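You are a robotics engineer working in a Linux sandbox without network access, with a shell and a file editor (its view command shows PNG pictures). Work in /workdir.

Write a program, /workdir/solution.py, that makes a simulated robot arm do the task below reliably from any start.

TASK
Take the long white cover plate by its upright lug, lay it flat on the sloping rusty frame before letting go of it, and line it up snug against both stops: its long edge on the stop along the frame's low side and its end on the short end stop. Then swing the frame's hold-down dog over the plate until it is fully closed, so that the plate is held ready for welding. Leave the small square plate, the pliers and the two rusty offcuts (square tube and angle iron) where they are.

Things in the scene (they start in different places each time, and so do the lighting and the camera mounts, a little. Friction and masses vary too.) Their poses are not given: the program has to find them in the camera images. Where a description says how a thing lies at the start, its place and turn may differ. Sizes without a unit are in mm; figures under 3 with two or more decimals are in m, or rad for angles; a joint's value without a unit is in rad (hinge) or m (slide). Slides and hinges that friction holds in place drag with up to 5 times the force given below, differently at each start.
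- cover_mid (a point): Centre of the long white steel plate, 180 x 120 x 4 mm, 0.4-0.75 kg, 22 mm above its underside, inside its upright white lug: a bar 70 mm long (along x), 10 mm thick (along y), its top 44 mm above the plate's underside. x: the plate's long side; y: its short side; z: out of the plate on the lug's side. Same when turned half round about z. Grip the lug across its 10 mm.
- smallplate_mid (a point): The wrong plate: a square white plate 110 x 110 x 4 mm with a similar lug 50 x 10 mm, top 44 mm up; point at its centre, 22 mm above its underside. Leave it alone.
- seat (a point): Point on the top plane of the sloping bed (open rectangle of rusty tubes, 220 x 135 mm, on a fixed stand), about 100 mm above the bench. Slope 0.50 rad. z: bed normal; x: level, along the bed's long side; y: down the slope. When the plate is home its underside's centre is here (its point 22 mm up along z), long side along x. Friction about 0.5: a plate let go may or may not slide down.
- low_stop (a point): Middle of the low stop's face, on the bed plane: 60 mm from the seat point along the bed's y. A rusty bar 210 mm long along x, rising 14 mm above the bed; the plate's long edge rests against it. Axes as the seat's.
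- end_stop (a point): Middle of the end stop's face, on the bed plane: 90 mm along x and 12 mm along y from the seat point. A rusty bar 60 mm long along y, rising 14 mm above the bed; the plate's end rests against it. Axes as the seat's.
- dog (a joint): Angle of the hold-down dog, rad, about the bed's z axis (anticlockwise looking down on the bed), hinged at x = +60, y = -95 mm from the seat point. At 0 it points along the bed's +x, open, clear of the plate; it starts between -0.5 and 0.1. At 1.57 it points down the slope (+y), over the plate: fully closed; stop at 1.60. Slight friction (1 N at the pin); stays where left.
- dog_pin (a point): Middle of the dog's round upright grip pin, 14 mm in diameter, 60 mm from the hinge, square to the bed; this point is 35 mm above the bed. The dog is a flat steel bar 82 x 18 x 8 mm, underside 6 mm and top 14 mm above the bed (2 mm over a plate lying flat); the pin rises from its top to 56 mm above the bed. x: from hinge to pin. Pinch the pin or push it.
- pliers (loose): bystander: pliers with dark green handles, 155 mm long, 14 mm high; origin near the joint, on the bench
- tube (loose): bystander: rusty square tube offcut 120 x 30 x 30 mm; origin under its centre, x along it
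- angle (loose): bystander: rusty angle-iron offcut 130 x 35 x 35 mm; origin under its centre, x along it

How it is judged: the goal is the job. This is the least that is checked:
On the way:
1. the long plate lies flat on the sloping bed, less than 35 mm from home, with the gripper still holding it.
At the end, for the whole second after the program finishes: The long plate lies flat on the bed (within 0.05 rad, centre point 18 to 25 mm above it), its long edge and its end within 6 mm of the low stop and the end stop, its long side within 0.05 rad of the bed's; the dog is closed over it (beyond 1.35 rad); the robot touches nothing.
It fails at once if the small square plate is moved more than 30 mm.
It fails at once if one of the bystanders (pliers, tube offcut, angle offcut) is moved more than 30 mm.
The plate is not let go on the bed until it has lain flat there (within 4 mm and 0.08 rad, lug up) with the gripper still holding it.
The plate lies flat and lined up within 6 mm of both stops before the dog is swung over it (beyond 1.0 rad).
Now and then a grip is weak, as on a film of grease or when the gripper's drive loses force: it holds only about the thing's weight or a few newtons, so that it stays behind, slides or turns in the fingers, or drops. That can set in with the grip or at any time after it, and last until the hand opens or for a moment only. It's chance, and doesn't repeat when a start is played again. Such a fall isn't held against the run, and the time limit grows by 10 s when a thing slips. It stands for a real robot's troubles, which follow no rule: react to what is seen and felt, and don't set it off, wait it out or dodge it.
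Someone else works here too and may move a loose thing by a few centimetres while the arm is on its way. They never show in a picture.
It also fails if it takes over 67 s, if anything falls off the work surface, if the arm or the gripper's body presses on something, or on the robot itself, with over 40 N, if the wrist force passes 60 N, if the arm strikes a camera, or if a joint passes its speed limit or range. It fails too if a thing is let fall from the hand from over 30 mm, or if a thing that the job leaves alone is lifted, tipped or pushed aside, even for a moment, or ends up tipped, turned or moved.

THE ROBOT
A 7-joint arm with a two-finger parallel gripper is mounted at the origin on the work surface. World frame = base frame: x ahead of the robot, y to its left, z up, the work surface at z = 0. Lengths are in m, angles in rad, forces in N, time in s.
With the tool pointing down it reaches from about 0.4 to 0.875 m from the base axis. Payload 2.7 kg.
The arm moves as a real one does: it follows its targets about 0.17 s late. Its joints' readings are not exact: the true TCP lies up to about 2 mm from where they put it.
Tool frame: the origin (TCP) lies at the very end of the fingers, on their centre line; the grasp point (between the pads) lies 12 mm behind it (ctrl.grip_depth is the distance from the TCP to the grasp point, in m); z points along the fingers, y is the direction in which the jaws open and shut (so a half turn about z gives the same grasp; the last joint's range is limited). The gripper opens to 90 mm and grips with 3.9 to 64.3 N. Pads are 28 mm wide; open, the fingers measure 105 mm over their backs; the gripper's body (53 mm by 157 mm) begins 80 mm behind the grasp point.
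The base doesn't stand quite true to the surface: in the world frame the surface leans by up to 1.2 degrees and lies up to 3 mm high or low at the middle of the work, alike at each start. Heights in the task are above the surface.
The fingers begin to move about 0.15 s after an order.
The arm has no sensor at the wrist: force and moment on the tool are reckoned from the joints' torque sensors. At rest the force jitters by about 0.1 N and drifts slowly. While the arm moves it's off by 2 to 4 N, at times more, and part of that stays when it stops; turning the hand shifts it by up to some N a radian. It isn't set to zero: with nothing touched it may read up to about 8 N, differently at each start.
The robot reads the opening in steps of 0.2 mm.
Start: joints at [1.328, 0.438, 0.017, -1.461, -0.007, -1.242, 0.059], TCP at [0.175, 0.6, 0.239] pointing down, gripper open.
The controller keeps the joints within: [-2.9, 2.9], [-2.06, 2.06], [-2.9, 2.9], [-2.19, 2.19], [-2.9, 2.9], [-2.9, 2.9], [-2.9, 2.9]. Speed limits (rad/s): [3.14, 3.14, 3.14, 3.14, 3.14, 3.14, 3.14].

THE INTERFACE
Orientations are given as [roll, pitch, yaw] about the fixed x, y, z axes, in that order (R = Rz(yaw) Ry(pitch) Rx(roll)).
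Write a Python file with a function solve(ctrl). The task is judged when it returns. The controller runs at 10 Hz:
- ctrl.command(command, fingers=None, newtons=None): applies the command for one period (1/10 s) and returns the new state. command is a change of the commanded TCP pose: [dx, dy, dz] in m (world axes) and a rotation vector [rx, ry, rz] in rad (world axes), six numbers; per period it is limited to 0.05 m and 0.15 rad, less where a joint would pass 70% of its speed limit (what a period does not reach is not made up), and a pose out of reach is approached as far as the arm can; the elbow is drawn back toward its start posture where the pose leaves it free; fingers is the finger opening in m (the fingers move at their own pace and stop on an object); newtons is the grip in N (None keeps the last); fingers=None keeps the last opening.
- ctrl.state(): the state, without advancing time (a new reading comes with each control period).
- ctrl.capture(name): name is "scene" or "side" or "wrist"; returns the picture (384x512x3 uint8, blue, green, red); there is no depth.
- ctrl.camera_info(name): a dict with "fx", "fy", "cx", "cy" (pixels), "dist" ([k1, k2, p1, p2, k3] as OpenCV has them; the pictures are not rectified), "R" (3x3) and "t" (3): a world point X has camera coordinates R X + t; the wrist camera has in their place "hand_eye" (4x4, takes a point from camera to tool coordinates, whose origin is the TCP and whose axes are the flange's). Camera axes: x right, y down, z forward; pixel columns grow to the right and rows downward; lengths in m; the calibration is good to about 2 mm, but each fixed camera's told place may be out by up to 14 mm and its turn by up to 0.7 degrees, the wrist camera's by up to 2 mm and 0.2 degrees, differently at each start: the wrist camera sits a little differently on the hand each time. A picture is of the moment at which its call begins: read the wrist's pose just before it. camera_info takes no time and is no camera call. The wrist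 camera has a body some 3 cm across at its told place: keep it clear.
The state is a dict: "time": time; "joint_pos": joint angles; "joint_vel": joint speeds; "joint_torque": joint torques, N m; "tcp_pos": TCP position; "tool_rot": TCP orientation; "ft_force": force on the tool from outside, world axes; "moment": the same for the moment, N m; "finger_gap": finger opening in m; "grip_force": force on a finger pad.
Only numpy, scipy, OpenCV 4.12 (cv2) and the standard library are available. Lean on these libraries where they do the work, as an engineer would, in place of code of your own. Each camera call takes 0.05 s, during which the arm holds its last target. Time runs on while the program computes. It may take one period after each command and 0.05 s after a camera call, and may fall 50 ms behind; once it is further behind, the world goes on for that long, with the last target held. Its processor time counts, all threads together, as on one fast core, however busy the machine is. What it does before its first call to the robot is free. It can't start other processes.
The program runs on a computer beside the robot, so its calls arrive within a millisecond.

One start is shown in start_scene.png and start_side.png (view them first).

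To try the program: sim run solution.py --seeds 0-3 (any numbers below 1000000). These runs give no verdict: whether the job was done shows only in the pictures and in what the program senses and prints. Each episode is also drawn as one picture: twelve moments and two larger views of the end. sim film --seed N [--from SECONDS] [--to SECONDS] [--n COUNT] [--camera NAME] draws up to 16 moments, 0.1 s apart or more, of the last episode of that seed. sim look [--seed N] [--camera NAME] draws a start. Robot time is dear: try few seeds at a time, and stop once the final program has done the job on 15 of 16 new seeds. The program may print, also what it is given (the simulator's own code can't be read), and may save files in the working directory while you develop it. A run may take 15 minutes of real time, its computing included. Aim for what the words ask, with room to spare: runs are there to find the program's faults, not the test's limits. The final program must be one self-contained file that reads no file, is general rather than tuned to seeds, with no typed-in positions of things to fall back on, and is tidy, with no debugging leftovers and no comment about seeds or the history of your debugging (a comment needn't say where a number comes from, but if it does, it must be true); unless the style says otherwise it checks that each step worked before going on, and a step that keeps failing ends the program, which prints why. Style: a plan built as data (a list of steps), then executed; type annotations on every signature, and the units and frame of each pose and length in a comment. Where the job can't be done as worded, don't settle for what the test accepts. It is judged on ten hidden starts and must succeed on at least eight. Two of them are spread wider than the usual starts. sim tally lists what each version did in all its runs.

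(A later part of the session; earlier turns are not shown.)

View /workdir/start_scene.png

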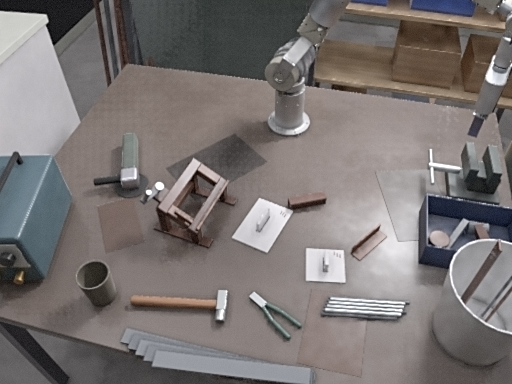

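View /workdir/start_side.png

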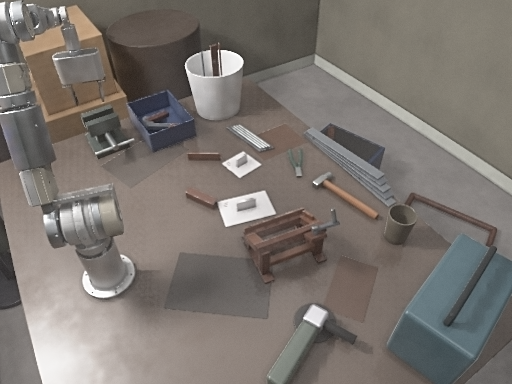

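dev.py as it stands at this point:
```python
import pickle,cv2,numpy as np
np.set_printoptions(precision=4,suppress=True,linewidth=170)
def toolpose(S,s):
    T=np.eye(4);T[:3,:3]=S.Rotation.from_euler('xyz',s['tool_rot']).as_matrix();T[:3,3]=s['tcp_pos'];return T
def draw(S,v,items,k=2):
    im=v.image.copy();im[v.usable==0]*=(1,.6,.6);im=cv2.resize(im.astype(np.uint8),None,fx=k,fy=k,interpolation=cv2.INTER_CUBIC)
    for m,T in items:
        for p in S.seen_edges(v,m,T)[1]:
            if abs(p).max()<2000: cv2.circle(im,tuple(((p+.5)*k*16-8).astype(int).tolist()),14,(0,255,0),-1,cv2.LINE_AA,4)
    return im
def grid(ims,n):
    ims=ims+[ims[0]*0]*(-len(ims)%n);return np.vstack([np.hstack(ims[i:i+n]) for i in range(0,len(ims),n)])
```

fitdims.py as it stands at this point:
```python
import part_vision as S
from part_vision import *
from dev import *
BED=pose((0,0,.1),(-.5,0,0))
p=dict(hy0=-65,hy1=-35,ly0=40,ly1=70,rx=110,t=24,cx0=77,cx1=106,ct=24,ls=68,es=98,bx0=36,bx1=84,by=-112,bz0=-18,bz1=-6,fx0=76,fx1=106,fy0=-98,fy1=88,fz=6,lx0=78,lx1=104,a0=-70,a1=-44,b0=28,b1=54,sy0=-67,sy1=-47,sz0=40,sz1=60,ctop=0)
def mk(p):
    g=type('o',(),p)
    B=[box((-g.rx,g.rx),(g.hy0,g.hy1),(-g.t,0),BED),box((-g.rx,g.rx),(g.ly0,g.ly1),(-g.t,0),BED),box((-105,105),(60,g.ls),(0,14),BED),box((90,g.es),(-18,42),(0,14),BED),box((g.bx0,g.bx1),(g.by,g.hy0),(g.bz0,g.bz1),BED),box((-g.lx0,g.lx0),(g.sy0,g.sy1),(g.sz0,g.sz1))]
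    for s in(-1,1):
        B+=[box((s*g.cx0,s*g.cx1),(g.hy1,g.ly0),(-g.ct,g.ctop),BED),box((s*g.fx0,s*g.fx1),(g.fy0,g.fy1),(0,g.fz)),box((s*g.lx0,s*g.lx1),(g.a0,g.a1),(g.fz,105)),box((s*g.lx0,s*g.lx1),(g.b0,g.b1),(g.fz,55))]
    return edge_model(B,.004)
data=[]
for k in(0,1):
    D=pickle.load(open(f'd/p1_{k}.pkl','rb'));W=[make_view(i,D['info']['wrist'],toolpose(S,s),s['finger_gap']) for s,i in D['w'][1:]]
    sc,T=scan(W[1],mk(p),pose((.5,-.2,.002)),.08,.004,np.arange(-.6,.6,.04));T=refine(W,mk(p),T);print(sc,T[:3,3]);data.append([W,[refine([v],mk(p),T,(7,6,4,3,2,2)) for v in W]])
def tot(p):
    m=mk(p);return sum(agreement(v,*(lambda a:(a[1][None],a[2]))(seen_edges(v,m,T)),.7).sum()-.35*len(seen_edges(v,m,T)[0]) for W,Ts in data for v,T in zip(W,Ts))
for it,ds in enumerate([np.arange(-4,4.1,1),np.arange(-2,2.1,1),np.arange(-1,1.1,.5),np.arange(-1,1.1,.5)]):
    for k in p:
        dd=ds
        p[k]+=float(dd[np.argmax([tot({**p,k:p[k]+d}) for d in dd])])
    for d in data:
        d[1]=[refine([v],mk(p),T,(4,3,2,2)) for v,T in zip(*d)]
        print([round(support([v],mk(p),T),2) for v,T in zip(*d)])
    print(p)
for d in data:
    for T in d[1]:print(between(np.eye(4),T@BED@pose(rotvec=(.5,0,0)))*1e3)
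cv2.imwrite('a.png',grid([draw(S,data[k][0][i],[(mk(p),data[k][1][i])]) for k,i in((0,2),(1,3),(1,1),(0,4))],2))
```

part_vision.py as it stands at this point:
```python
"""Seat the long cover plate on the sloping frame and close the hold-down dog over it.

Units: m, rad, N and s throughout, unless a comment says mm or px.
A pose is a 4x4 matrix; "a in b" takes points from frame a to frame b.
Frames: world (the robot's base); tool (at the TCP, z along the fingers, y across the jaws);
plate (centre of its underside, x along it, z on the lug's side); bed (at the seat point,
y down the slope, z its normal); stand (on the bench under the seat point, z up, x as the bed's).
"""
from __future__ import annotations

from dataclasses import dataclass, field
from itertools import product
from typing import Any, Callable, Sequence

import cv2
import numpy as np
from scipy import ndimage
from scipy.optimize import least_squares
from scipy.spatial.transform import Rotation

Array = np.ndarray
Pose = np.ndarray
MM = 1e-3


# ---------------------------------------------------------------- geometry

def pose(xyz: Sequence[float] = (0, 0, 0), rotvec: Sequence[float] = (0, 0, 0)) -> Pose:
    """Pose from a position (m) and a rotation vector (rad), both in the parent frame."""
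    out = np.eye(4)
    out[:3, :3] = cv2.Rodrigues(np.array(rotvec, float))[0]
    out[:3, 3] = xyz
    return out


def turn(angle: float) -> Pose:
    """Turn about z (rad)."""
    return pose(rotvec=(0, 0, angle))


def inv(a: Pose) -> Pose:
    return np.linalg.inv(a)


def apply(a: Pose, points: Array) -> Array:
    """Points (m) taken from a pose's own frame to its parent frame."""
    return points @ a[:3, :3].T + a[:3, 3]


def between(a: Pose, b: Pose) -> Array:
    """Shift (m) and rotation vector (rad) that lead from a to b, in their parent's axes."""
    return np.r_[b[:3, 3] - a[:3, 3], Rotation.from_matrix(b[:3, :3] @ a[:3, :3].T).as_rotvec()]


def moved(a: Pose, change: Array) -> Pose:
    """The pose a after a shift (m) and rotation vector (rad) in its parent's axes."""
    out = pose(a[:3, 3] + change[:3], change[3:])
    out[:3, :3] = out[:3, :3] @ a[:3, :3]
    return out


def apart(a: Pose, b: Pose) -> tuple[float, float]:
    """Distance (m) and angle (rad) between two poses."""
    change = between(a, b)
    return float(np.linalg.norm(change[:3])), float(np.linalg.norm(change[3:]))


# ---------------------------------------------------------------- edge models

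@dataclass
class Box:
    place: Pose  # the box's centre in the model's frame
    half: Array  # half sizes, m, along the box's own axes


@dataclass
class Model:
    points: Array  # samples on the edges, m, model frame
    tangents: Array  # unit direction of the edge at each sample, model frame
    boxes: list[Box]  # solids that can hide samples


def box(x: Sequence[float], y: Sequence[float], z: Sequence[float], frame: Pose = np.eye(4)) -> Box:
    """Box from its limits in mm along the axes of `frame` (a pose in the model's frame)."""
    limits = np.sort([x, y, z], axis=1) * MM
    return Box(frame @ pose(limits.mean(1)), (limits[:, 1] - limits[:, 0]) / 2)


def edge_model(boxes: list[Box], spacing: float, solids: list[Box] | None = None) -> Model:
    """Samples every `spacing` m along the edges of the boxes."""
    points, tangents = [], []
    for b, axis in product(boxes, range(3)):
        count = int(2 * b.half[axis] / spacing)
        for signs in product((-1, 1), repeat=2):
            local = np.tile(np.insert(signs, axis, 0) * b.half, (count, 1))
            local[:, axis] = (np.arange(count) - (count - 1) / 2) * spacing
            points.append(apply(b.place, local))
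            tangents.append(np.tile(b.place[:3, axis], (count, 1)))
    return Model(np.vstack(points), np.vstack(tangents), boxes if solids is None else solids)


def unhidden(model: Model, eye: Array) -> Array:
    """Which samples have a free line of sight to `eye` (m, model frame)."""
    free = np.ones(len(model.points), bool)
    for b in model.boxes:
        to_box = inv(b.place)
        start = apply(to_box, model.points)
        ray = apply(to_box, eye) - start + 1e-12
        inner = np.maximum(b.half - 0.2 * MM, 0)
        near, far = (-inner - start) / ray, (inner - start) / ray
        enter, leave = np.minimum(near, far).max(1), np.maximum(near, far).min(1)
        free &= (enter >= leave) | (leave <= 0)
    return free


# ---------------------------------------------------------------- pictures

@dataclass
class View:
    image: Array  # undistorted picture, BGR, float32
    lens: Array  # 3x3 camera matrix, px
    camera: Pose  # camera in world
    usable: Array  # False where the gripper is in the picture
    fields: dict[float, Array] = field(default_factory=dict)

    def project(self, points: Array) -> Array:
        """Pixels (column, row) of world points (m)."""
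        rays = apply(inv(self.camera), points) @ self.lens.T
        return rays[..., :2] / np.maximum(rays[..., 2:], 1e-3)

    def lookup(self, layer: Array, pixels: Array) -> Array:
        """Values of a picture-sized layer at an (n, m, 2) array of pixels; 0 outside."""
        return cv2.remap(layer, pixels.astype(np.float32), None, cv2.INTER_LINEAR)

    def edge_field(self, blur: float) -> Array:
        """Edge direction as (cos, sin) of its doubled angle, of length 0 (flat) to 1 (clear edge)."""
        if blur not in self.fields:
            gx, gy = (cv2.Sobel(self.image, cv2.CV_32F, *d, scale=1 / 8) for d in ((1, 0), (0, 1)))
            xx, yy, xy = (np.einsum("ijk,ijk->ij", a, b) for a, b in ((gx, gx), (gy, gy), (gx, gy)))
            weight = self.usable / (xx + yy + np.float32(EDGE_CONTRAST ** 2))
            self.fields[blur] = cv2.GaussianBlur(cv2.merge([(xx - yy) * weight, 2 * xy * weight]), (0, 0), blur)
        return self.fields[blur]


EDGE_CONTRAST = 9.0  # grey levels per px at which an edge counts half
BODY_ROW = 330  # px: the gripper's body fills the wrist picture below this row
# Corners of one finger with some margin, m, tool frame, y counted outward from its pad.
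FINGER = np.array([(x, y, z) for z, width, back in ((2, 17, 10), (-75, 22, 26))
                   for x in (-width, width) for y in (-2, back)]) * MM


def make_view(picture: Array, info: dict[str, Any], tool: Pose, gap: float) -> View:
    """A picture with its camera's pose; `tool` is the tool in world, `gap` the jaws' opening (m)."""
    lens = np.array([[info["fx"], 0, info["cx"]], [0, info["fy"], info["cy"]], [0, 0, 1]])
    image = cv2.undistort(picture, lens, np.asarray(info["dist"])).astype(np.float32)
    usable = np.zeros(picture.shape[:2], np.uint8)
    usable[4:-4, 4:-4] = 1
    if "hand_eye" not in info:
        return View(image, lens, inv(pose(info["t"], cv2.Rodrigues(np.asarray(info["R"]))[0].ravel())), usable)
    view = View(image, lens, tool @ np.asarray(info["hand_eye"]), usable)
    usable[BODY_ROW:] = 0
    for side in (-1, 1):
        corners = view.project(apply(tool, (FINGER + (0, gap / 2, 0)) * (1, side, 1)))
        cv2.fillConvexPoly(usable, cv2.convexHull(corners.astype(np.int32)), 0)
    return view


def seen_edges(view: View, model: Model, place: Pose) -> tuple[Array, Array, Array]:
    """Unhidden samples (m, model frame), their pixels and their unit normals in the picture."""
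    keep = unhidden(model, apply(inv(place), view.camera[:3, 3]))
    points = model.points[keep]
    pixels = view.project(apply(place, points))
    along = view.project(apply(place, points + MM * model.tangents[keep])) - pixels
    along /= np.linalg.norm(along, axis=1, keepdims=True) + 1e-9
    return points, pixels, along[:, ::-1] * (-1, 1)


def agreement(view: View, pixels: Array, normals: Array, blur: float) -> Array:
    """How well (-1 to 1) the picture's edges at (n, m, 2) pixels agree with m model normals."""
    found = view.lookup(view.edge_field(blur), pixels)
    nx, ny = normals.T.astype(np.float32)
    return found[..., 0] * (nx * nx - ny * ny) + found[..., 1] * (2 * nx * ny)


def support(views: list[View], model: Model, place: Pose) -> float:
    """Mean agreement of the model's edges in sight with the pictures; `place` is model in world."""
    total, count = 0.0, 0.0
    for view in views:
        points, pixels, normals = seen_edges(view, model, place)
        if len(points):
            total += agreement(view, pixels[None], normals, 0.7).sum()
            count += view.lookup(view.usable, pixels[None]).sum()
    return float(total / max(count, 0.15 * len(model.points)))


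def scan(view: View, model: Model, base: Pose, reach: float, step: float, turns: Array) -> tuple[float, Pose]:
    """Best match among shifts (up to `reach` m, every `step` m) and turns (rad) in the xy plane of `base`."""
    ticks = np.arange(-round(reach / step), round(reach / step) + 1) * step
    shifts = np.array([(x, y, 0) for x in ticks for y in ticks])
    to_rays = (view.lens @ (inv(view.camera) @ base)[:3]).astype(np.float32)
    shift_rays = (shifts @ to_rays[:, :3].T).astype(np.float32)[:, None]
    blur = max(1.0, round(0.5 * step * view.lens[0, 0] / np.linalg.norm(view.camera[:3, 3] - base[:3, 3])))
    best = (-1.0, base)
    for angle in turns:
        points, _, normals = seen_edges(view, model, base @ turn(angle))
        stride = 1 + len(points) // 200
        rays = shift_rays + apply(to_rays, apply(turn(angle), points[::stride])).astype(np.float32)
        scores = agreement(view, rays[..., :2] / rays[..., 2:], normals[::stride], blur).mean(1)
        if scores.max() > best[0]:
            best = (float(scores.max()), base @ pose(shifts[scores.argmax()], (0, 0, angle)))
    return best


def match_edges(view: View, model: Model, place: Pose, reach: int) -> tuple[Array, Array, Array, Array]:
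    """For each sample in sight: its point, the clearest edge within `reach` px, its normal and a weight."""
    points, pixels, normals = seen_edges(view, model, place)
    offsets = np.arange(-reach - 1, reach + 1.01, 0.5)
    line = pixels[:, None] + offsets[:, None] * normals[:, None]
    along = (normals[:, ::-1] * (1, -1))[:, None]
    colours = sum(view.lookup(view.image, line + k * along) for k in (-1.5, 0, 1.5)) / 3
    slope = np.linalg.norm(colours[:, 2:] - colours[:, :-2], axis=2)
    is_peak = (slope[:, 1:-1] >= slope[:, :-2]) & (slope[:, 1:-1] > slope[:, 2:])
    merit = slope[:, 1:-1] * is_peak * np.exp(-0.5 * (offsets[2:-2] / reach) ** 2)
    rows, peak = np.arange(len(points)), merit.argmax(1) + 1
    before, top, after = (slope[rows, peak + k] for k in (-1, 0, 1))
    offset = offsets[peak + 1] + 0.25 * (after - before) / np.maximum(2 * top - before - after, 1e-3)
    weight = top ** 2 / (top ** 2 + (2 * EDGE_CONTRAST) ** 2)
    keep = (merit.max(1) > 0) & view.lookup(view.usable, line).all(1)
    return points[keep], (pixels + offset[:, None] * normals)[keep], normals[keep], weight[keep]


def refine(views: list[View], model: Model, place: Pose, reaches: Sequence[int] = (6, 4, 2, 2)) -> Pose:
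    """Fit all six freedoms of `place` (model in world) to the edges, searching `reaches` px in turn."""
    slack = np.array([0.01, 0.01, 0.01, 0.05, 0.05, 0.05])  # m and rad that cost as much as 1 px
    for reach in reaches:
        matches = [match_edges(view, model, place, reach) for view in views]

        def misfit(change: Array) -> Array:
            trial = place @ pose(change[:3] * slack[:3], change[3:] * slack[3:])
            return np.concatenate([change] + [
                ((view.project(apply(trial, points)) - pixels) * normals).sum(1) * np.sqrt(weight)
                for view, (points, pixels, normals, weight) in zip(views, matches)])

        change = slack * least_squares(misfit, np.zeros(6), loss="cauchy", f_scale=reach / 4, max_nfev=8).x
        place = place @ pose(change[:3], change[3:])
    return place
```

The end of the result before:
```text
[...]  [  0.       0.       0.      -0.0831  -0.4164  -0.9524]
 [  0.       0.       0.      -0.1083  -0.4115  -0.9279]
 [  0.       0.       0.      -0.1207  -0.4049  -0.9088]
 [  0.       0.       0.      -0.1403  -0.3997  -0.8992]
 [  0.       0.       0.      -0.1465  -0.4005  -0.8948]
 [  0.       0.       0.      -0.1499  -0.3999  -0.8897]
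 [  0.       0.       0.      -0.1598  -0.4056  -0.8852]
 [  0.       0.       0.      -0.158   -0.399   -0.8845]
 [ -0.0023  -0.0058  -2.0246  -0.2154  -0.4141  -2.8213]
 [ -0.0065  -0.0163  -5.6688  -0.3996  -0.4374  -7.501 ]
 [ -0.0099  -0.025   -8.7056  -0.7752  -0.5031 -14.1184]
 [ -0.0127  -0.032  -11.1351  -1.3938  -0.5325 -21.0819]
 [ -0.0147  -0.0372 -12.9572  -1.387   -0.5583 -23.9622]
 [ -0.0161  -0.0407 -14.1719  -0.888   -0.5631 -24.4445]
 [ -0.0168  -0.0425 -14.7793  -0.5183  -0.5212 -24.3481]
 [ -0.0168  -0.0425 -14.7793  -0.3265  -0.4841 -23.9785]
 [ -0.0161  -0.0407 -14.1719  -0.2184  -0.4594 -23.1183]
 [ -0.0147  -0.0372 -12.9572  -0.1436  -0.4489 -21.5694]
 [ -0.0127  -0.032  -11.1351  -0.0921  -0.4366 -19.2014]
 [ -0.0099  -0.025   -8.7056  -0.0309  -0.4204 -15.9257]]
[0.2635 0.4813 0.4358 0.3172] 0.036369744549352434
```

```bash
cd /workdir; cat > part_things.py <<'E'


# ---------------------------------------------------------------- the things and how to find them

BED = pose((0, 0, 0.1), (-0.5, 0, 0))  # bed in stand
HINGE = pose((0.060, -0.095, 0))  # the dog's frame at angle 0, in bed
PIN_RADIUS = 0.060  # m from the hinge to the grip pin
DOG_SHUT = 1.57  # rad
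PLATE_TOP = np.array([(90, 60, 4), (-90, 60, 4), (-90, -60, 4), (90, -60, 4)]) * MM  # corners, m, plate frame


def frame_boxes() -> list[Box]:
    """The frame and its stand, stand frame; sizes the task leaves out were measured in wrist pictures."""
    boxes = [box((-110, 110), (-65, -35), (-24, 0), BED),  # high rail
             box((-110, 110), (40, 70), (-24, 0), BED),  # low rail
             box((-105, 105), (60, 68), (0, 14), BED),  # low stop
             box((90, 98), (-18, 42), (0, 14), BED),  # end stop
             box((36, 85), (-112, -65), (-19, -7), BED),  # the dog's bracket
             box((-77, 77), (-70, -47), (41, 61))]  # brace
    for s in (-1, 1):
        boxes += [box((76 * s, 106 * s), (-35, 40), (-23, 0), BED),  # cross tube
                  box((77 * s, 103 * s), (-70, -48), (3, 105)),  # long leg
                  box((77 * s, 103 * s), (31, 54), (3, 55)),  # short leg
                  box((76 * s, 106 * s), (-99, 88), (0, 3))]  # foot
    return boxes


def plate_model(with_lug: bool) -> Model:
    """Outline of the plate's top face and, if wanted, of the lug's top; plate frame."""
    faces = [box((-90, 90), (-60, 60), (4, 4))] + [box((-35, 35), (-5, 5), (44, 44))] * with_lug
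    return edge_model(faces, 4 * MM, [box((-35, 35), (-5, 5), (4, 44))])


def dog_model() -> Model:
    """Top of the bar and the rims of the pin and the hinge's cap, in the dog's frame."""
    bar = edge_model([box((12, 71), (-9, 9), (14, 14))], 2 * MM, [])
    angles = np.linspace(0, 2 * np.pi, 48, endpoint=False)
    ring = np.c_[np.cos(angles), np.sin(angles), 0 * angles]
    rims = [(ring * 7 + (60, 0, 56)) * MM, (ring * 11 + (0, 0, 21)) * MM]
    return Model(np.vstack([bar.points] + rims), np.vstack([bar.tangents] + [np.cross((0, 0, 1), ring)] * 2), [])


FRAME, FRAME_SPARSE = edge_model(frame_boxes(), 4 * MM), edge_model(frame_boxes(), 14 * MM)
PLATE, PLATE_OUTLINE = plate_model(True), plate_model(False)
DOG = dog_model()
FRAME_SUPPORT, PLATE_SUPPORT, DOG_SUPPORT = 0.36, 0.6, 0.3  # least support that counts as seen

CELL = 0.005  # m, side of a cell of the bench map
BENCH = np.dstack(np.meshgrid(np.arange(0.15, 0.95, CELL), np.arange(-0.7, 0.7, CELL)))  # x, y, m, world
IN_REACH = np.abs(np.linalg.norm(BENCH, axis=2) - 0.61) < 0.29


def rustiness(image: Array) -> Array:
    return (image[..., 2] - image[..., 1]) / (image[..., 2] + 20)


def whiteness(image: Array) -> Array:
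    return np.minimum(np.minimum(image[..., 0], image[..., 1]), image[..., 2])


def bench_peaks(views: list[View], colour: Callable[[Array], Array], height: float) -> list[Array]:
    """The places (x, y in m, world) richest in a colour, seen in a plane `height` m above the bench."""
    cells = np.dstack([BENCH, np.full(BENCH.shape[:2], height)])
    maps = [view.lookup(colour(view.image), view.project(cells)) for view in views]
    merit = ndimage.gaussian_filter(np.min(maps, 0) + np.mean(maps, 0), 0.035 / CELL) * IN_REACH
    peaks = (merit == ndimage.maximum_filter(merit, round(0.1 / CELL))) & IN_REACH
    return list(BENCH[peaks][np.argsort(-merit[peaks])[:5]])


def survey(views: list[View], model: Model, places: list[Array], turns: Array) -> list[Pose]:
    """Rough poses (in world, best first) of a thing standing near the places, from the two fixed cameras."""
    found = []
    for place in places:
        first, rough = scan(views[0], model, pose((*place, 0)), 0.064, 0.008, turns)
        second, _ = scan(views[1], model, rough, 0.04, 0.008, np.array([-0.07, 0, 0.07]))
        found.append((first + second, rough))
    return [rough for _, rough in sorted(found, key=lambda item: -item[0])]


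def survey_frame(views: list[View]) -> list[Pose]:
    return survey(views, FRAME_SPARSE, bench_peaks(views, rustiness, 0.08), np.arange(-np.pi, np.pi, 0.1))


def survey_plate(views: list[View]) -> list[Pose]:
    return survey(views, PLATE_OUTLINE, bench_peaks(views, whiteness, 0.0), np.arange(0, np.pi, 0.08))


def fit_frame(view: View, rough: Pose) -> Pose:
    """Stand in world, from a wrist picture and a rough pose."""
    _, near = scan(view, FRAME_SPARSE, rough, 0.048, 0.004, np.arange(-0.18, 0.19, 0.03))
    return refine([view], FRAME, near, (7, 6, 4, 3, 2))


def plate_support(view: View, plate: Pose) -> float:
    """Support of the plate's outline, or 0 unless most of it is brighter inside than outside."""
    inner, outer = (view.project(apply(plate, PLATE_OUTLINE.points * (k, k, 1)))[None] for k in (0.93, 1.07))
    in_sight = (view.lookup(view.usable, inner) & view.lookup(view.usable, outer)) > 0
    brighter = whiteness(view.lookup(view.image, inner)) > whiteness(view.lookup(view.image, outer))
    if in_sight.mean() < 0.25 or brighter[in_sight].mean() < 0.7:
        return 0.0
    return support([view], PLATE_OUTLINE, plate)


def white_quads(view: View) -> list[Pose]:
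    """Poses (plate in world) that would make the plate look like one of the picture's white patches."""
    white = cv2.GaussianBlur(whiteness(view.image), (0, 0), 1) * view.usable
    poses = []
    for share in (0.9, 0.75, 0.6):
        mask = (white > share * np.percentile(white, 99)).astype(np.uint8)
        contours = cv2.findContours(mask, cv2.RETR_EXTERNAL, cv2.CHAIN_APPROX_SIMPLE)[0]
        for contour in sorted(contours, key=cv2.contourArea)[-3:]:
            hull = cv2.convexHull(contour, clockwise=True)
            if len(hull) < 4 or cv2.contourArea(hull) < 2500:
                continue
            corners = cv2.approxPolyN(hull.astype(np.float32), 4).reshape(-1, 2).astype(float)
            for first in range(2 * (len(corners) == 4)):
                ok, rotvec, shift = cv2.solvePnP(PLATE_TOP, np.roll(corners, first, 0), view.lens, None,
                                                 flags=cv2.SOLVEPNP_SQPNP)
                if ok:
                    poses.append(view.camera @ pose(shift.ravel(), rotvec.ravel()))
    return [p for p in poses if p[2, 2] > 0.3 and -0.04 < p[2, 3] < 0.25]


def fit_plate(view: View, guess: Pose) -> Pose | None:
    """Plate in world from a wrist picture: near the guess if it is there, else wherever it shows."""
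    def nearby() -> list[Pose]:
        return [scan(view, PLATE_OUTLINE, guess, 0.07, 0.005, np.arange(-0.5, 0.51, 0.05))[1]]

    def slipped() -> list[Pose]:
        return [guess @ pose((0, 0, 0.02 - drop), (0, pitch, 0)) @ pose((0, 0, -0.02))
                for drop in (0, 0.012, 0.024) for pitch in (-0.3, -0.12, 0, 0.12, 0.3)]

    best: tuple[float, Pose | None] = (PLATE_SUPPORT, None)
    for starts in (lambda: [guess], nearby, lambda: white_quads(view), slipped):
        for start in starts():
            plate = refine([view], PLATE, refine([view], PLATE_OUTLINE, start, (14, 7)), (4, 2))
            score = plate_support(view, plate)
            if score > best[0]:
                best = (score, plate)
            if score > 0.85:
                return plate
    return best[1]


def fit_dog(view: View, bed: Pose) -> float | None:
    """The dog's angle (rad) from a wrist picture, or None if it does not show."""
    hinge = bed @ HINGE
    _, dog = scan(view, DOG, hinge, 0.004, 0.002, np.arange(-0.8, 1.7, 0.02))
    if support([view], DOG, dog) < DOG_SUPPORT:
        return None
    x, y = (inv(hinge) @ dog)[:2, 0]
    return float(np.arctan2(y, x))
E
cat > part_motion.py <<'E'


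# ---------------------------------------------------------------- the arm

class StepFailed(Exception):
    """A step's check did not pass; the message says why."""


PERIOD = 0.1  # s
OPEN = 0.09  # m, the jaws' full opening
BUMP = 22.0  # N of unexpected force that stops a move
TOUCH = 6.5  # N that count as contact when creeping
CREEP = 0.009  # m/s
RAMP = np.hanning(7)[1:-1] / np.hanning(7).sum()  # spreads each change of speed over five periods


class Arm:
    """Moves the tool by absolute poses (tool in world) and keeps track of the commanded one."""

    def __init__(self, ctrl: Any) -> None:
        self.ctrl = ctrl
        self.state = ctrl.state()
        self.target = self.tool
        self.holding = False  # while True, losing the lug stops any move

    @property
    def tool(self) -> Pose:
        """Measured tool in world."""
        return pose(self.state["tcp_pos"], Rotation.from_euler("xyz", self.state["tool_rot"]).as_rotvec())

    @property
    def force(self) -> Array:
        """Force on the tool, N, world axes, with an unknown offset."""
        return np.array(self.state["ft_force"])

    @property
    def gap(self) -> float:
        """Opening of the jaws, m."""
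        return float(self.state["finger_gap"])

    def look(self, camera: str = "wrist") -> View:
        self.state = self.ctrl.state()
        return make_view(self.ctrl.capture(camera), self.ctrl.camera_info(camera), self.tool, self.gap)

    def send(self, target: Pose, fingers: float | None = None, newtons: float | None = None) -> None:
        """Command a pose for one period."""
        self.state = self.ctrl.command(between(self.target, target), fingers=fingers, newtons=newtons)
        self.target = target
        if self.holding and self.gap < 0.005:
            self.holding = False
            raise StepFailed("the plate slipped out of the fingers")

    def wait(self, periods: int) -> None:
        for _ in range(periods):
            self.send(self.target)

    def back_off(self, shift: Array) -> None:
        """Aim `shift` (m, world) from where the tool really is, so that the servo stops pressing."""
        self.send(moved(self.target, np.r_[self.tool[:3, 3] + shift - self.target[:3, 3], 0, 0, 0]))

    def glide(self, waypoints: list[Pose], speed: float, spin: float) -> None:
        """Pass smoothly by the waypoints at up to `speed` m/s and `spin` rad/s; stop if bumped."""
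        start, rest = self.target, self.force
        legs = np.array([between(a, b) for a, b in zip([start] + waypoints, waypoints)])
        seconds = np.maximum(np.linalg.norm(legs[:, :3], axis=1) / speed, np.linalg.norm(legs[:, 3:], axis=1) / spin)
        periods = (seconds / PERIOD).astype(int) + 1
        rates = np.repeat(np.diag(1 / periods), periods, axis=1)
        for progress in np.cumsum([np.convolve(rate, RAMP) for rate in rates], axis=1).T:
            self.send(reduce(moved, progress[:, None] * legs, start))
            push = self.force - rest
            if np.linalg.norm(push) > BUMP:
                self.back_off(3 * MM * push / np.linalg.norm(push))
                self.wait(3)
                raise StepFailed(f"the hand met something with {np.linalg.norm(push):.0f} N")

    def move(self, waypoints: list[Pose], speed: float = 0.4, spin: float = 1.1) -> None:
        """Glide through free space and make sure that the last waypoint is reached."""
        for _ in range(2):
            self.glide(waypoints, speed, spin)
            for settled in range(7):
                self.wait(1)
                distance, angle = apart(self.tool, self.target)
                if settled >= 1 and distance < 2.5 * MM and angle < 0.012:
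                    return
            self.target, waypoints = self.tool, waypoints[-1:]
        raise StepFailed(f"a pose is out of reach by {distance / MM:.0f} mm and {angle:.2f} rad")

    def creep(self, direction: Array, travel: float, relief: float) -> bool:
        """Creep up to `travel` m along a world direction; on contact ease off by `relief` m and say True."""
        rest = self.force
        for _ in range(int(travel / (CREEP * PERIOD)) + 1):
            self.send(moved(self.target, np.r_[direction * CREEP * PERIOD, 0, 0, 0]))
            touched = (rest - self.force) @ direction > TOUCH
            if touched:
                break
        else:
            self.wait(2)
            touched = (rest - self.force) @ direction > TOUCH
        overshoot = (self.target[:3, 3] - self.tool[:3, 3]) @ direction
        self.send(moved(self.target, np.r_[-direction * (overshoot + relief * touched), 0, 0, 0]))
        self.wait(3)
        return bool(touched)

    def jaws(self, opening: float, newtons: float | None = None) -> None:
        """Open or shut to `opening` m until the fingers rest, giving way if that pushes the hand."""
        rest, gaps = self.force, []
        while len(gaps) < 20 and (len(gaps) < 4 or np.ptp(gaps[-2:]) > 0.5 * MM):
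            self.send(self.target, opening, newtons)
            gaps.append(self.gap)
            if np.linalg.norm(self.force - rest) > 1.5 * TOUCH:
                self.back_off(0.1 * MM * (self.force - rest))


# ---------------------------------------------------------------- the steps

FLIP = pose(rotvec=(np.pi, 0, 0))  # tool pointing down a frame's z, their x axes alike
GRASP = pose((0, 0, 0.010)) @ FLIP  # tool in plate: fingertips 6 mm above the plate's top
OVERVIEW = pose((0.015, 0, 0.15)) @ FLIP  # tool in bed: the camera sees the bed, the plate and the dog
SIDEVIEW = pose((0.0, 0.085, 0.19)) @ FLIP  # tool in bed: a second view, for depth
LANDING = (-0.007, -0.007)  # x, y, m, bed frame: where the plate first meets the bed, clear of both stops
PLATE_GRIP, PIN_GRIP = 60.0, 10.0  # N
CARRY_HEIGHT = 0.10  # m, world z of the plate's underside over the bench


@dataclass
class Job:
    """What the steps know. All poses are in world unless noted."""
    arm: Arm
    frame_guesses: list[Pose] = field(default_factory=list)  # stand
    plate_guesses: list[Pose] = field(default_factory=list)
    stand: Pose = field(default_factory=pose)
    plate: Pose = field(default_factory=pose)  # where the plate was last seen
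    origin: Pose = field(default_factory=pose)  # where the plate was last picked up
    grip: Pose = field(default_factory=pose)  # tool in plate, as last seen
    dog: float = 0.0  # rad

    @property
    def bed(self) -> Pose:
        return self.stand @ BED


def require(condition: bool, reason: str) -> None:
    if not condition:
        raise StepFailed(reason)


def raised(a: Pose, height: float) -> Pose:
    """The pose shifted up the world's z by `height` m."""
    return pose((0, 0, height)) @ a


def facing(plate: Pose, reference: Pose) -> Pose:
    """Of the plate's two equivalent poses, the one whose x is nearer to the reference's x."""
    return plate if plate[:3, 0] @ reference[:3, 0] >= 0 else plate @ turn(np.pi)


def over_frame(job: Job, plate: Pose) -> bool:
    x, y, z = (inv(job.stand) @ plate)[:3, 3]
    return bool(abs(x) < 0.13 and abs(y) < 0.11 and z > 0.06)


def see_plate(job: Job, guess: Pose) -> None:
    """Update the plate's pose, and the tool's pose in it, from a wrist picture."""
    plate = fit_plate(job.arm.look(), guess)
    require(plate is not None, "the wrist camera does not see the long plate")
    job.plate = facing(plate, job.arm.tool)
    job.grip = inv(job.plate) @ job.arm.tool


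def see_held_plate(job: Job) -> None:
    see_plate(job, job.arm.tool @ inv(job.grip))
    x, y, z = job.grip[:3, 3]
    require(abs(x) < 0.04 and abs(y) < 0.008 and z < 0.046, "the lug is not between the fingers")


def see_dog(job: Job) -> None:
    angle = fit_dog(job.arm.look(), job.bed)
    require(angle is not None, "the wrist camera does not see the dog")
    job.dog = angle


def require_flat(job: Job) -> None:
    in_bed = inv(job.bed) @ job.plate
    tilt = np.arccos(min(in_bed[2, 2], 1.0))
    require(abs(in_bed[2, 3]) < 3 * MM and tilt < 0.04,
            f"the plate is {in_bed[2, 3] / MM:.1f} mm above the bed and tilted by {tilt:.3f} rad")


def require_home(job: Job) -> None:
    require_flat(job)
    in_bed = inv(job.bed) @ facing(job.plate, job.bed)
    x, y = in_bed[:2, 3] / MM
    require(max(abs(x), abs(y)) < 3.5 and abs(in_bed[1, 0]) < 0.025,
            f"the plate is {-x:.1f} mm from the end stop, {-y:.1f} mm from the low stop, {in_bed[1, 0]:.3f} rad askew")


def survey_bench(job: Job) -> None:
    views = [job.arm.look("scene"), job.arm.look("side")]
    job.frame_guesses, job.plate_guesses = survey_frame(views), survey_plate(views)
    require(bool(job.frame_guesses and job.plate_guesses), "the fixed cameras show no frame or no plate")
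    job.plate = job.plate_guesses.pop(0)


def measure_frame(job: Job) -> None:
    """Fit the frame in two wrist pictures, taken with the hand turned as it will be when laying the plate."""
    arm = job.arm
    require(bool(job.frame_guesses), "no likely place for the frame is left")
    rough = job.frame_guesses.pop(0)
    goal = rough @ BED @ SIDEVIEW
    halfway = moved(arm.target, between(arm.target, goal) / 2)
    halfway[:2, 3] *= max(1.0, 0.52 / np.linalg.norm(halfway[:2, 3]))  # go round the base
    arm.move([raised(halfway, 0.04), goal], speed=0.45)
    first = arm.look()
    job.stand = fit_frame(first, rough)
    require(support([first], FRAME, job.stand) > FRAME_SUPPORT, "the wrist camera does not see the frame")
    arm.move([job.bed @ OVERVIEW])
    second = arm.look()
    job.stand = refine([first, second], FRAME, job.stand, (4, 3, 2, 2))
    require(support([second], FRAME, job.stand) > FRAME_SUPPORT, "the two views of the frame disagree")


def reach_plate(job: Job) -> None:
    """Lower the open jaws round the lug in stages, looking again at each, as the plate may be moved."""
    arm = job.arm
    job.plate = facing(job.plate, job.stand)
    heights = (0.12, 0.045, 0.0)  # m of the fingertips above the grasp
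    stage = 0
    for _ in range(8):
        expected = job.plate
        goal = expected @ pose((0, 0, heights[stage])) @ GRASP
        if stage == 0 and apart(arm.target, goal)[0] > 0.15:
            arm.move([raised(goal, 0.06), goal])
        else:
            arm.move([goal], speed=0.06 if stage == 2 else 0.2)
        see_plate(job, expected)
        distance, angle = apart(expected, job.plate)
        if stage == 2 and distance < 3 * MM and angle < 0.04:
            return
        if distance < 8 * MM and angle < 0.1:
            stage = min(stage + 1, 2)
        elif stage == 2:
            arm.move([arm.target @ pose((0, 0, -heights[1]))], speed=0.2)
            stage = 1
        elif stage == 0 and distance < 0.04 and angle < 0.3:
            stage = 1
    raise StepFailed("the plate is never where it was last seen")


def grip_plate(job: Job) -> None:
    job.arm.jaws(0.0, PLATE_GRIP)
    require(0.007 < job.arm.gap < 0.014, f"the jaws shut to {job.arm.gap / MM:.1f} mm, not on the lug")
    job.arm.holding = True
    see_held_plate(job)
    job.origin = job.plate


def lift_plate(job: Job) -> None:
    """Lift clear of everything and check that the plate came along unshifted."""
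    arm, before = job.arm, job.grip
    if over_frame(job, job.plate):
        arm.move([job.plate @ pose((-0.003, -0.003, 0.025)) @ job.grip], speed=0.08)
    else:
        arm.move([raised(arm.target, 0.01), raised(arm.target, max(CARRY_HEIGHT - job.plate[2, 3], 0.07))], speed=0.15)
    see_held_plate(job)
    distance, angle = apart(before, job.grip)
    require(distance < 6 * MM and angle < 0.1, f"the plate shifted in the fingers by {distance / MM:.0f} mm, {angle:.2f} rad")


def carry_plate(job: Job) -> None:
    """Bring the plate level to the frame's low side, then tilt it in over the bed."""
    path = [job.bed @ pose((*LANDING, 0.04))]
    if not over_frame(job, job.plate):
        x, y, _ = (inv(job.stand) @ job.plate)[:3, 3]
        if y < 0.17:  # beside the frame rather than before it: go over the top
            path.insert(0, job.stand @ pose((0, 0.05, 0.24)))
            path.insert(0, raised(job.plate, 0.24 - job.plate[2, 3]))
        else:
            path.insert(0, job.stand @ pose((0.3 * x, 0.16, 0.135)))
    job.arm.move([plate @ job.grip for plate in path], speed=0.22, spin=0.8)
    see_held_plate(job)


def lay_flat(job: Job) -> None:
    arm = job.arm
    see_held_plate(job)
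    arm.move([job.bed @ pose((*LANDING, 0.006)) @ job.grip], speed=0.06, spin=0.4)
    see_held_plate(job)
    if apart(job.plate, job.bed @ pose((*LANDING, 0.006)))[1] > 0.02:
        arm.move([job.bed @ pose((*LANDING, 0.006)) @ job.grip], speed=0.03, spin=0.3)
    arm.creep(-job.bed[:3, 2], 0.010, relief=0.5 * MM)
    see_held_plate(job)
    require_flat(job)


def line_up(job: Job) -> None:
    """Slide the held plate down to the low stop, then along to the end stop, and press it on the bed."""
    arm, bed = job.arm, job.bed
    x, y, _ = (inv(bed) @ job.plate)[:3, 3]
    arm.creep(bed[:3, 1], 0.005 - y, relief=0.2 * MM)
    arm.creep(bed[:3, 0], 0.005 - x, relief=0.1 * MM)
    arm.creep(-bed[:3, 2], 0.003, relief=0.0)
    see_held_plate(job)
    require_flat(job)


def release_plate(job: Job) -> None:
    arm = job.arm
    arm.holding = False
    arm.jaws(0.04)
    require(arm.gap > 0.03, "the jaws do not open")
    arm.send(arm.target, OPEN)
    arm.move([arm.target @ pose((0, 0, -0.06)), job.bed @ OVERVIEW], speed=0.2)


def check_plate(job: Job) -> None:
    see_plate(job, job.plate)
    require_home(job)


def at_pin(job: Job, angle: float, height: float = 0.026) -> Pose:
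    """Tool in world, jaws across the pin's path, at a dog angle (rad), `height` m above the bed."""
    return job.bed @ HINGE @ turn(angle) @ pose((PIN_RADIUS, 0, height)) @ FLIP


def pinch_pin(job: Job) -> None:
    arm = job.arm
    see_dog(job)
    arm.send(arm.target, 0.045)
    arm.move([at_pin(job, job.dog, 0.08)], speed=0.25)
    arm.move([at_pin(job, job.dog)], speed=0.08)
    arm.jaws(0.0, PIN_GRIP)
    require(0.011 < arm.gap < 0.018, f"the jaws shut to {arm.gap / MM:.1f} mm, not on the pin")


def swing_dog(job: Job) -> None:
    """Turn the hand with the dog, so that a finger always pushes the pin, and feel for the stop."""
    arm = job.arm
    nearly = DOG_SHUT - 0.07
    if job.dog < nearly:
        angles = np.linspace(job.dog, nearly, int((nearly - job.dog) / 0.065) + 2)[1:]
        arm.glide([at_pin(job, angle) for angle in angles], speed=0.1, spin=0.7)
        arm.wait(3)
    arm.creep(-job.bed[:3, 0], 0.009, relief=0.3 * MM)


def leave_pin(job: Job) -> None:
    arm = job.arm
    arm.jaws(0.035)
    clear = arm.target @ pose((0, 0, -0.07))
    arm.glide([clear], speed=0.2, spin=1.0)
    arm.send(arm.target, OPEN)
    arm.move([job.bed @ OVERVIEW])


def check_dog(job: Job) -> None:
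    see_dog(job)
    require(job.dog > DOG_SHUT - 0.07, f"the dog stands at {job.dog:.2f} rad")


def put_down(job: Job) -> None:
    """If the plate is still held, lower it on the bed or where it came from; then open the jaws."""
    arm = job.arm
    arm.wait(3)
    if arm.holding:
        seen = fit_plate(arm.look(), arm.tool @ inv(job.grip))
        if seen is not None:
            job.grip = inv(facing(seen, arm.tool)) @ arm.tool
        job.plate = arm.tool @ inv(job.grip)
        rest = job.bed @ pose((*LANDING, 0)) if over_frame(job, job.plate) else job.origin
        above = rest @ pose((0, 0, 0.006))
        height = (inv(rest) @ job.plate)[2, 3]
        if height > 0.008:
            arm.move([rest @ pose((0, 0, height)) @ job.grip, above @ job.grip], speed=0.1, spin=0.6)
        arm.creep(-rest[:3, 2], min(max(height, 0), 0.008) + 0.004, relief=0.0)
        arm.holding = False
    arm.jaws(OPEN)


def find_plate(job: Job) -> None:
    """Look for the plate from above the hand's place, else where the fixed cameras suggest."""
    arm = job.arm
    arm.holding = False
    arm.send(arm.target, OPEN)
    below = arm.target @ inv(GRASP)
    if over_frame(job, below):
        guess, lookout = job.bed, job.bed @ OVERVIEW
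    else:
        guess = pose((*below[:2, 3], 0)) @ turn(np.arctan2(below[1, 0], below[0, 0]))
        lookout = guess @ pose((0, 0, 0.22)) @ FLIP
    arm.move([arm.target @ pose((0, 0, -0.05)), lookout], speed=0.25)
    plate = fit_plate(arm.look(), guess)
    if plate is None:
        job.plate_guesses = job.plate_guesses or survey_plate([arm.look("scene"), arm.look("side")])
        require(bool(job.plate_guesses), "the fixed cameras show no plate")
        plate = job.plate_guesses.pop(0)
    require(plate[2, 2] > np.cos(1.0), "the plate lies too steeply to be gripped")
    job.plate = plate


# ---------------------------------------------------------------- the plan

@dataclass(frozen=True)
class Step:
    action: Callable[[Job], None]
    remedy: tuple[Callable[[Job], None], ...] = ()  # what to do when the step fails
    resume: Callable[[Job], None] | None = None  # the step to go on from afterwards; None: this one
    tries: int = 3


REGRIP = (put_down, find_plate)
PLAN: list[Step] = [
    Step(survey_bench),
    Step(measure_frame),
    Step(reach_plate, (find_plate,), tries=4),
    Step(grip_plate, REGRIP, reach_plate),
    Step(lift_plate, REGRIP, reach_plate, tries=4),
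    Step(carry_plate, REGRIP, reach_plate),
    Step(lay_flat, REGRIP, reach_plate),
    Step(line_up, REGRIP, reach_plate),
    Step(release_plate),
    Step(check_plate, (find_plate,), reach_plate),
    Step(pinch_pin, (leave_pin,)),
    Step(swing_dog, (leave_pin,), pinch_pin),
    Step(leave_pin),
    Step(check_dog, (), pinch_pin),
    Step(check_plate, tries=2),
]


def attempt(action: Callable[[Job], None], job: Job) -> bool:
    """Run one action; print why if it fails."""
    try:
        action(job)
    except StepFailed as failure:
        print(f"{job.arm.state['time']:.1f} s, {action.__name__}: {failure}")
        return False
    return True


def solve(ctrl: Any) -> None:
    cv2.setNumThreads(1)
    job = Job(Arm(ctrl))
    actions = [step.action for step in PLAN]
    failures = [0] * len(PLAN)
    index = 0
    while index < len(PLAN):
        step = PLAN[index]
        if attempt(step.action, job):
            index += 1
            continue
        failures[index] += 1
        if failures[index] >= step.tries or not all(any(attempt(r, job) for _ in range(2)) for r in step.remedy):
            print(f"Giving up: {step.action.__name__} keeps failing, for the reasons above.")
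            return
        if step.resume is not None:
            index = actions.index(step.resume)
    print(f"Done: the plate is home and the dog is shut at {job.dog:.2f} rad.")
E
sed -i 's/^from itertools import product/from functools import reduce\nfrom itertools import product/' part_vision.py
cat > rec.py <<'E'


import pickle as _pk, os as _os, time as _t
_solve, _attempt = solve, attempt
_LOG={'caps':[],'cmds':[],'steps':[]}
class _C:
    def __init__(s,c): s.c=c
    def state(s): return s.c.state()
    def camera_info(s,n): return s.c.camera_info(n)
    def capture(s,n):
        st=s.c.state();im=s.c.capture(n);_LOG['caps'].append((n,st,im,_LOG.get('cur')));return im
    def command(s,c,**k):
        st=s.c.command(c,**k);_LOG['cmds'].append((np.array(c),st,_LOG.get('cur')));return st
def attempt(a,job):
    _LOG['cur']=a.__name__
    r=_attempt(a,job)
    b=between(np.eye(4),inv(job.bed)@facing(job.plate,job.bed))*1e3; g=between(GRASP,job.grip)*1e3
    _LOG['steps'].append((a.__name__,r,job.arm.state['time'],job.stand,job.plate,job.grip,job.dog))
    if not r or a.__name__ in('grip_plate','lift_plate','carry_plate','lay_flat','line_up','check_plate','find_plate','check_dog','pinch_pin'):
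        print(f"  {job.arm.state['time']:.1f} {a.__name__} "+(f"dog {job.dog:.2f}" if a.__name__ in('check_dog','pinch_pin') else f"inbed {np.round(b,1).tolist()} grip {np.round(g).astype(int).tolist()} gf {job.arm.state['grip_force']:.0f}"))
    return r
def solve(ctrl):
    _LOG['info']={n:ctrl.camera_info(n) for n in('scene','side','wrist')}
    try: _solve(_C(ctrl))
    finally:
        n='d/r_%d.pkl'%(_t.time()*100%1e8);_pk.dump(_LOG,open(n,'wb'));print(n)
E
cat > build.sh <<'E'
cat part_vision.py part_things.py part_motion.py > solution.py; cat solution.py rec.py > trial.py
E
sh build.sh
cat > t1.py <<'E'
import solution as S,time
from solution import *
from dev import *
cv2.setNumThreads(1)
ims=[]
for k in(0,1):
    D=pickle.load(open(f'd/p1_{k}.pkl','rb'));W=[make_view(i,D['info']['wrist'],toolpose(S,s),s['finger_gap']) for s,i in D['w']]
    F=[make_view(D[n],D['info'][n],None,0) for n in('scene','side')]
    t=time.time();f=survey_frame(F);t1=time.time();p=survey_plate(F);t2=time.time()
    st=fit_frame(W[2],f[0]);t3=time.time();pl=fit_plate(W[0],p[0]);t4=time.time();d=fit_dog(W[2],st@BED);print(np.diff([t,t1,t2,t3,t4,time.time()]))
    print(between(np.eye(4),f[0]),between(np.eye(4),st),support([W[2]],FRAME,st),d,support([W[2]],DOG,st@BED@HINGE@turn(d)))
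    print(between(np.eye(4),p[0]),between(np.eye(4),pl),plate_support(W[0],pl),[round(plate_support(W[0],q),2) for q in white_quads(W[0])])
    ims+=[draw(S,F[0],[(FRAME_SPARSE,f[0]),(PLATE,p[0])],2),draw(S,W[0],[(PLATE,pl)]),draw(S,W[2],[(FRAME,st),(DOG,st@BED@HINGE@turn(d))])]
cv2.imwrite('a.png',cv2.resize(grid(ims,3),None,fx=.65,fy=.65,interpolation=cv2.INTER_AREA))
E
python3 t1.py
```

View /workdir/a.png

```text
[0.8306 0.256  0.1115 0.0237 0.0363]
[ 0.456  -0.151   0.      0.      0.     -0.0416] [ 0.4688 -0.1549  0.0059 -0.0099  0.0146 -0.0489] 0.5774378643134715 0.040000000000000695 0.5653015259773501
[0.433 0.073 0.    0.    0.    0.8  ] [ 0.4548  0.0659  0.0023 -0.0155  0.0103  0.8063] 0.9181162167901862 []
[0.8006 0.2458 0.1126 0.0245 0.0367]
[ 0.516  -0.211   0.      0.      0.      0.2584] [ 0.4983 -0.2128  0.0042 -0.0013  0.0233  0.2279] 0.4883681054780862 -0.07999999999999939 0.5951662371235509
[0.533 0.25  0.    0.    0.    2.88 ] [ 0.5144  0.2517 -0.001  -0.0089  0.0264  2.9132] 0.9073755900065105 []
```

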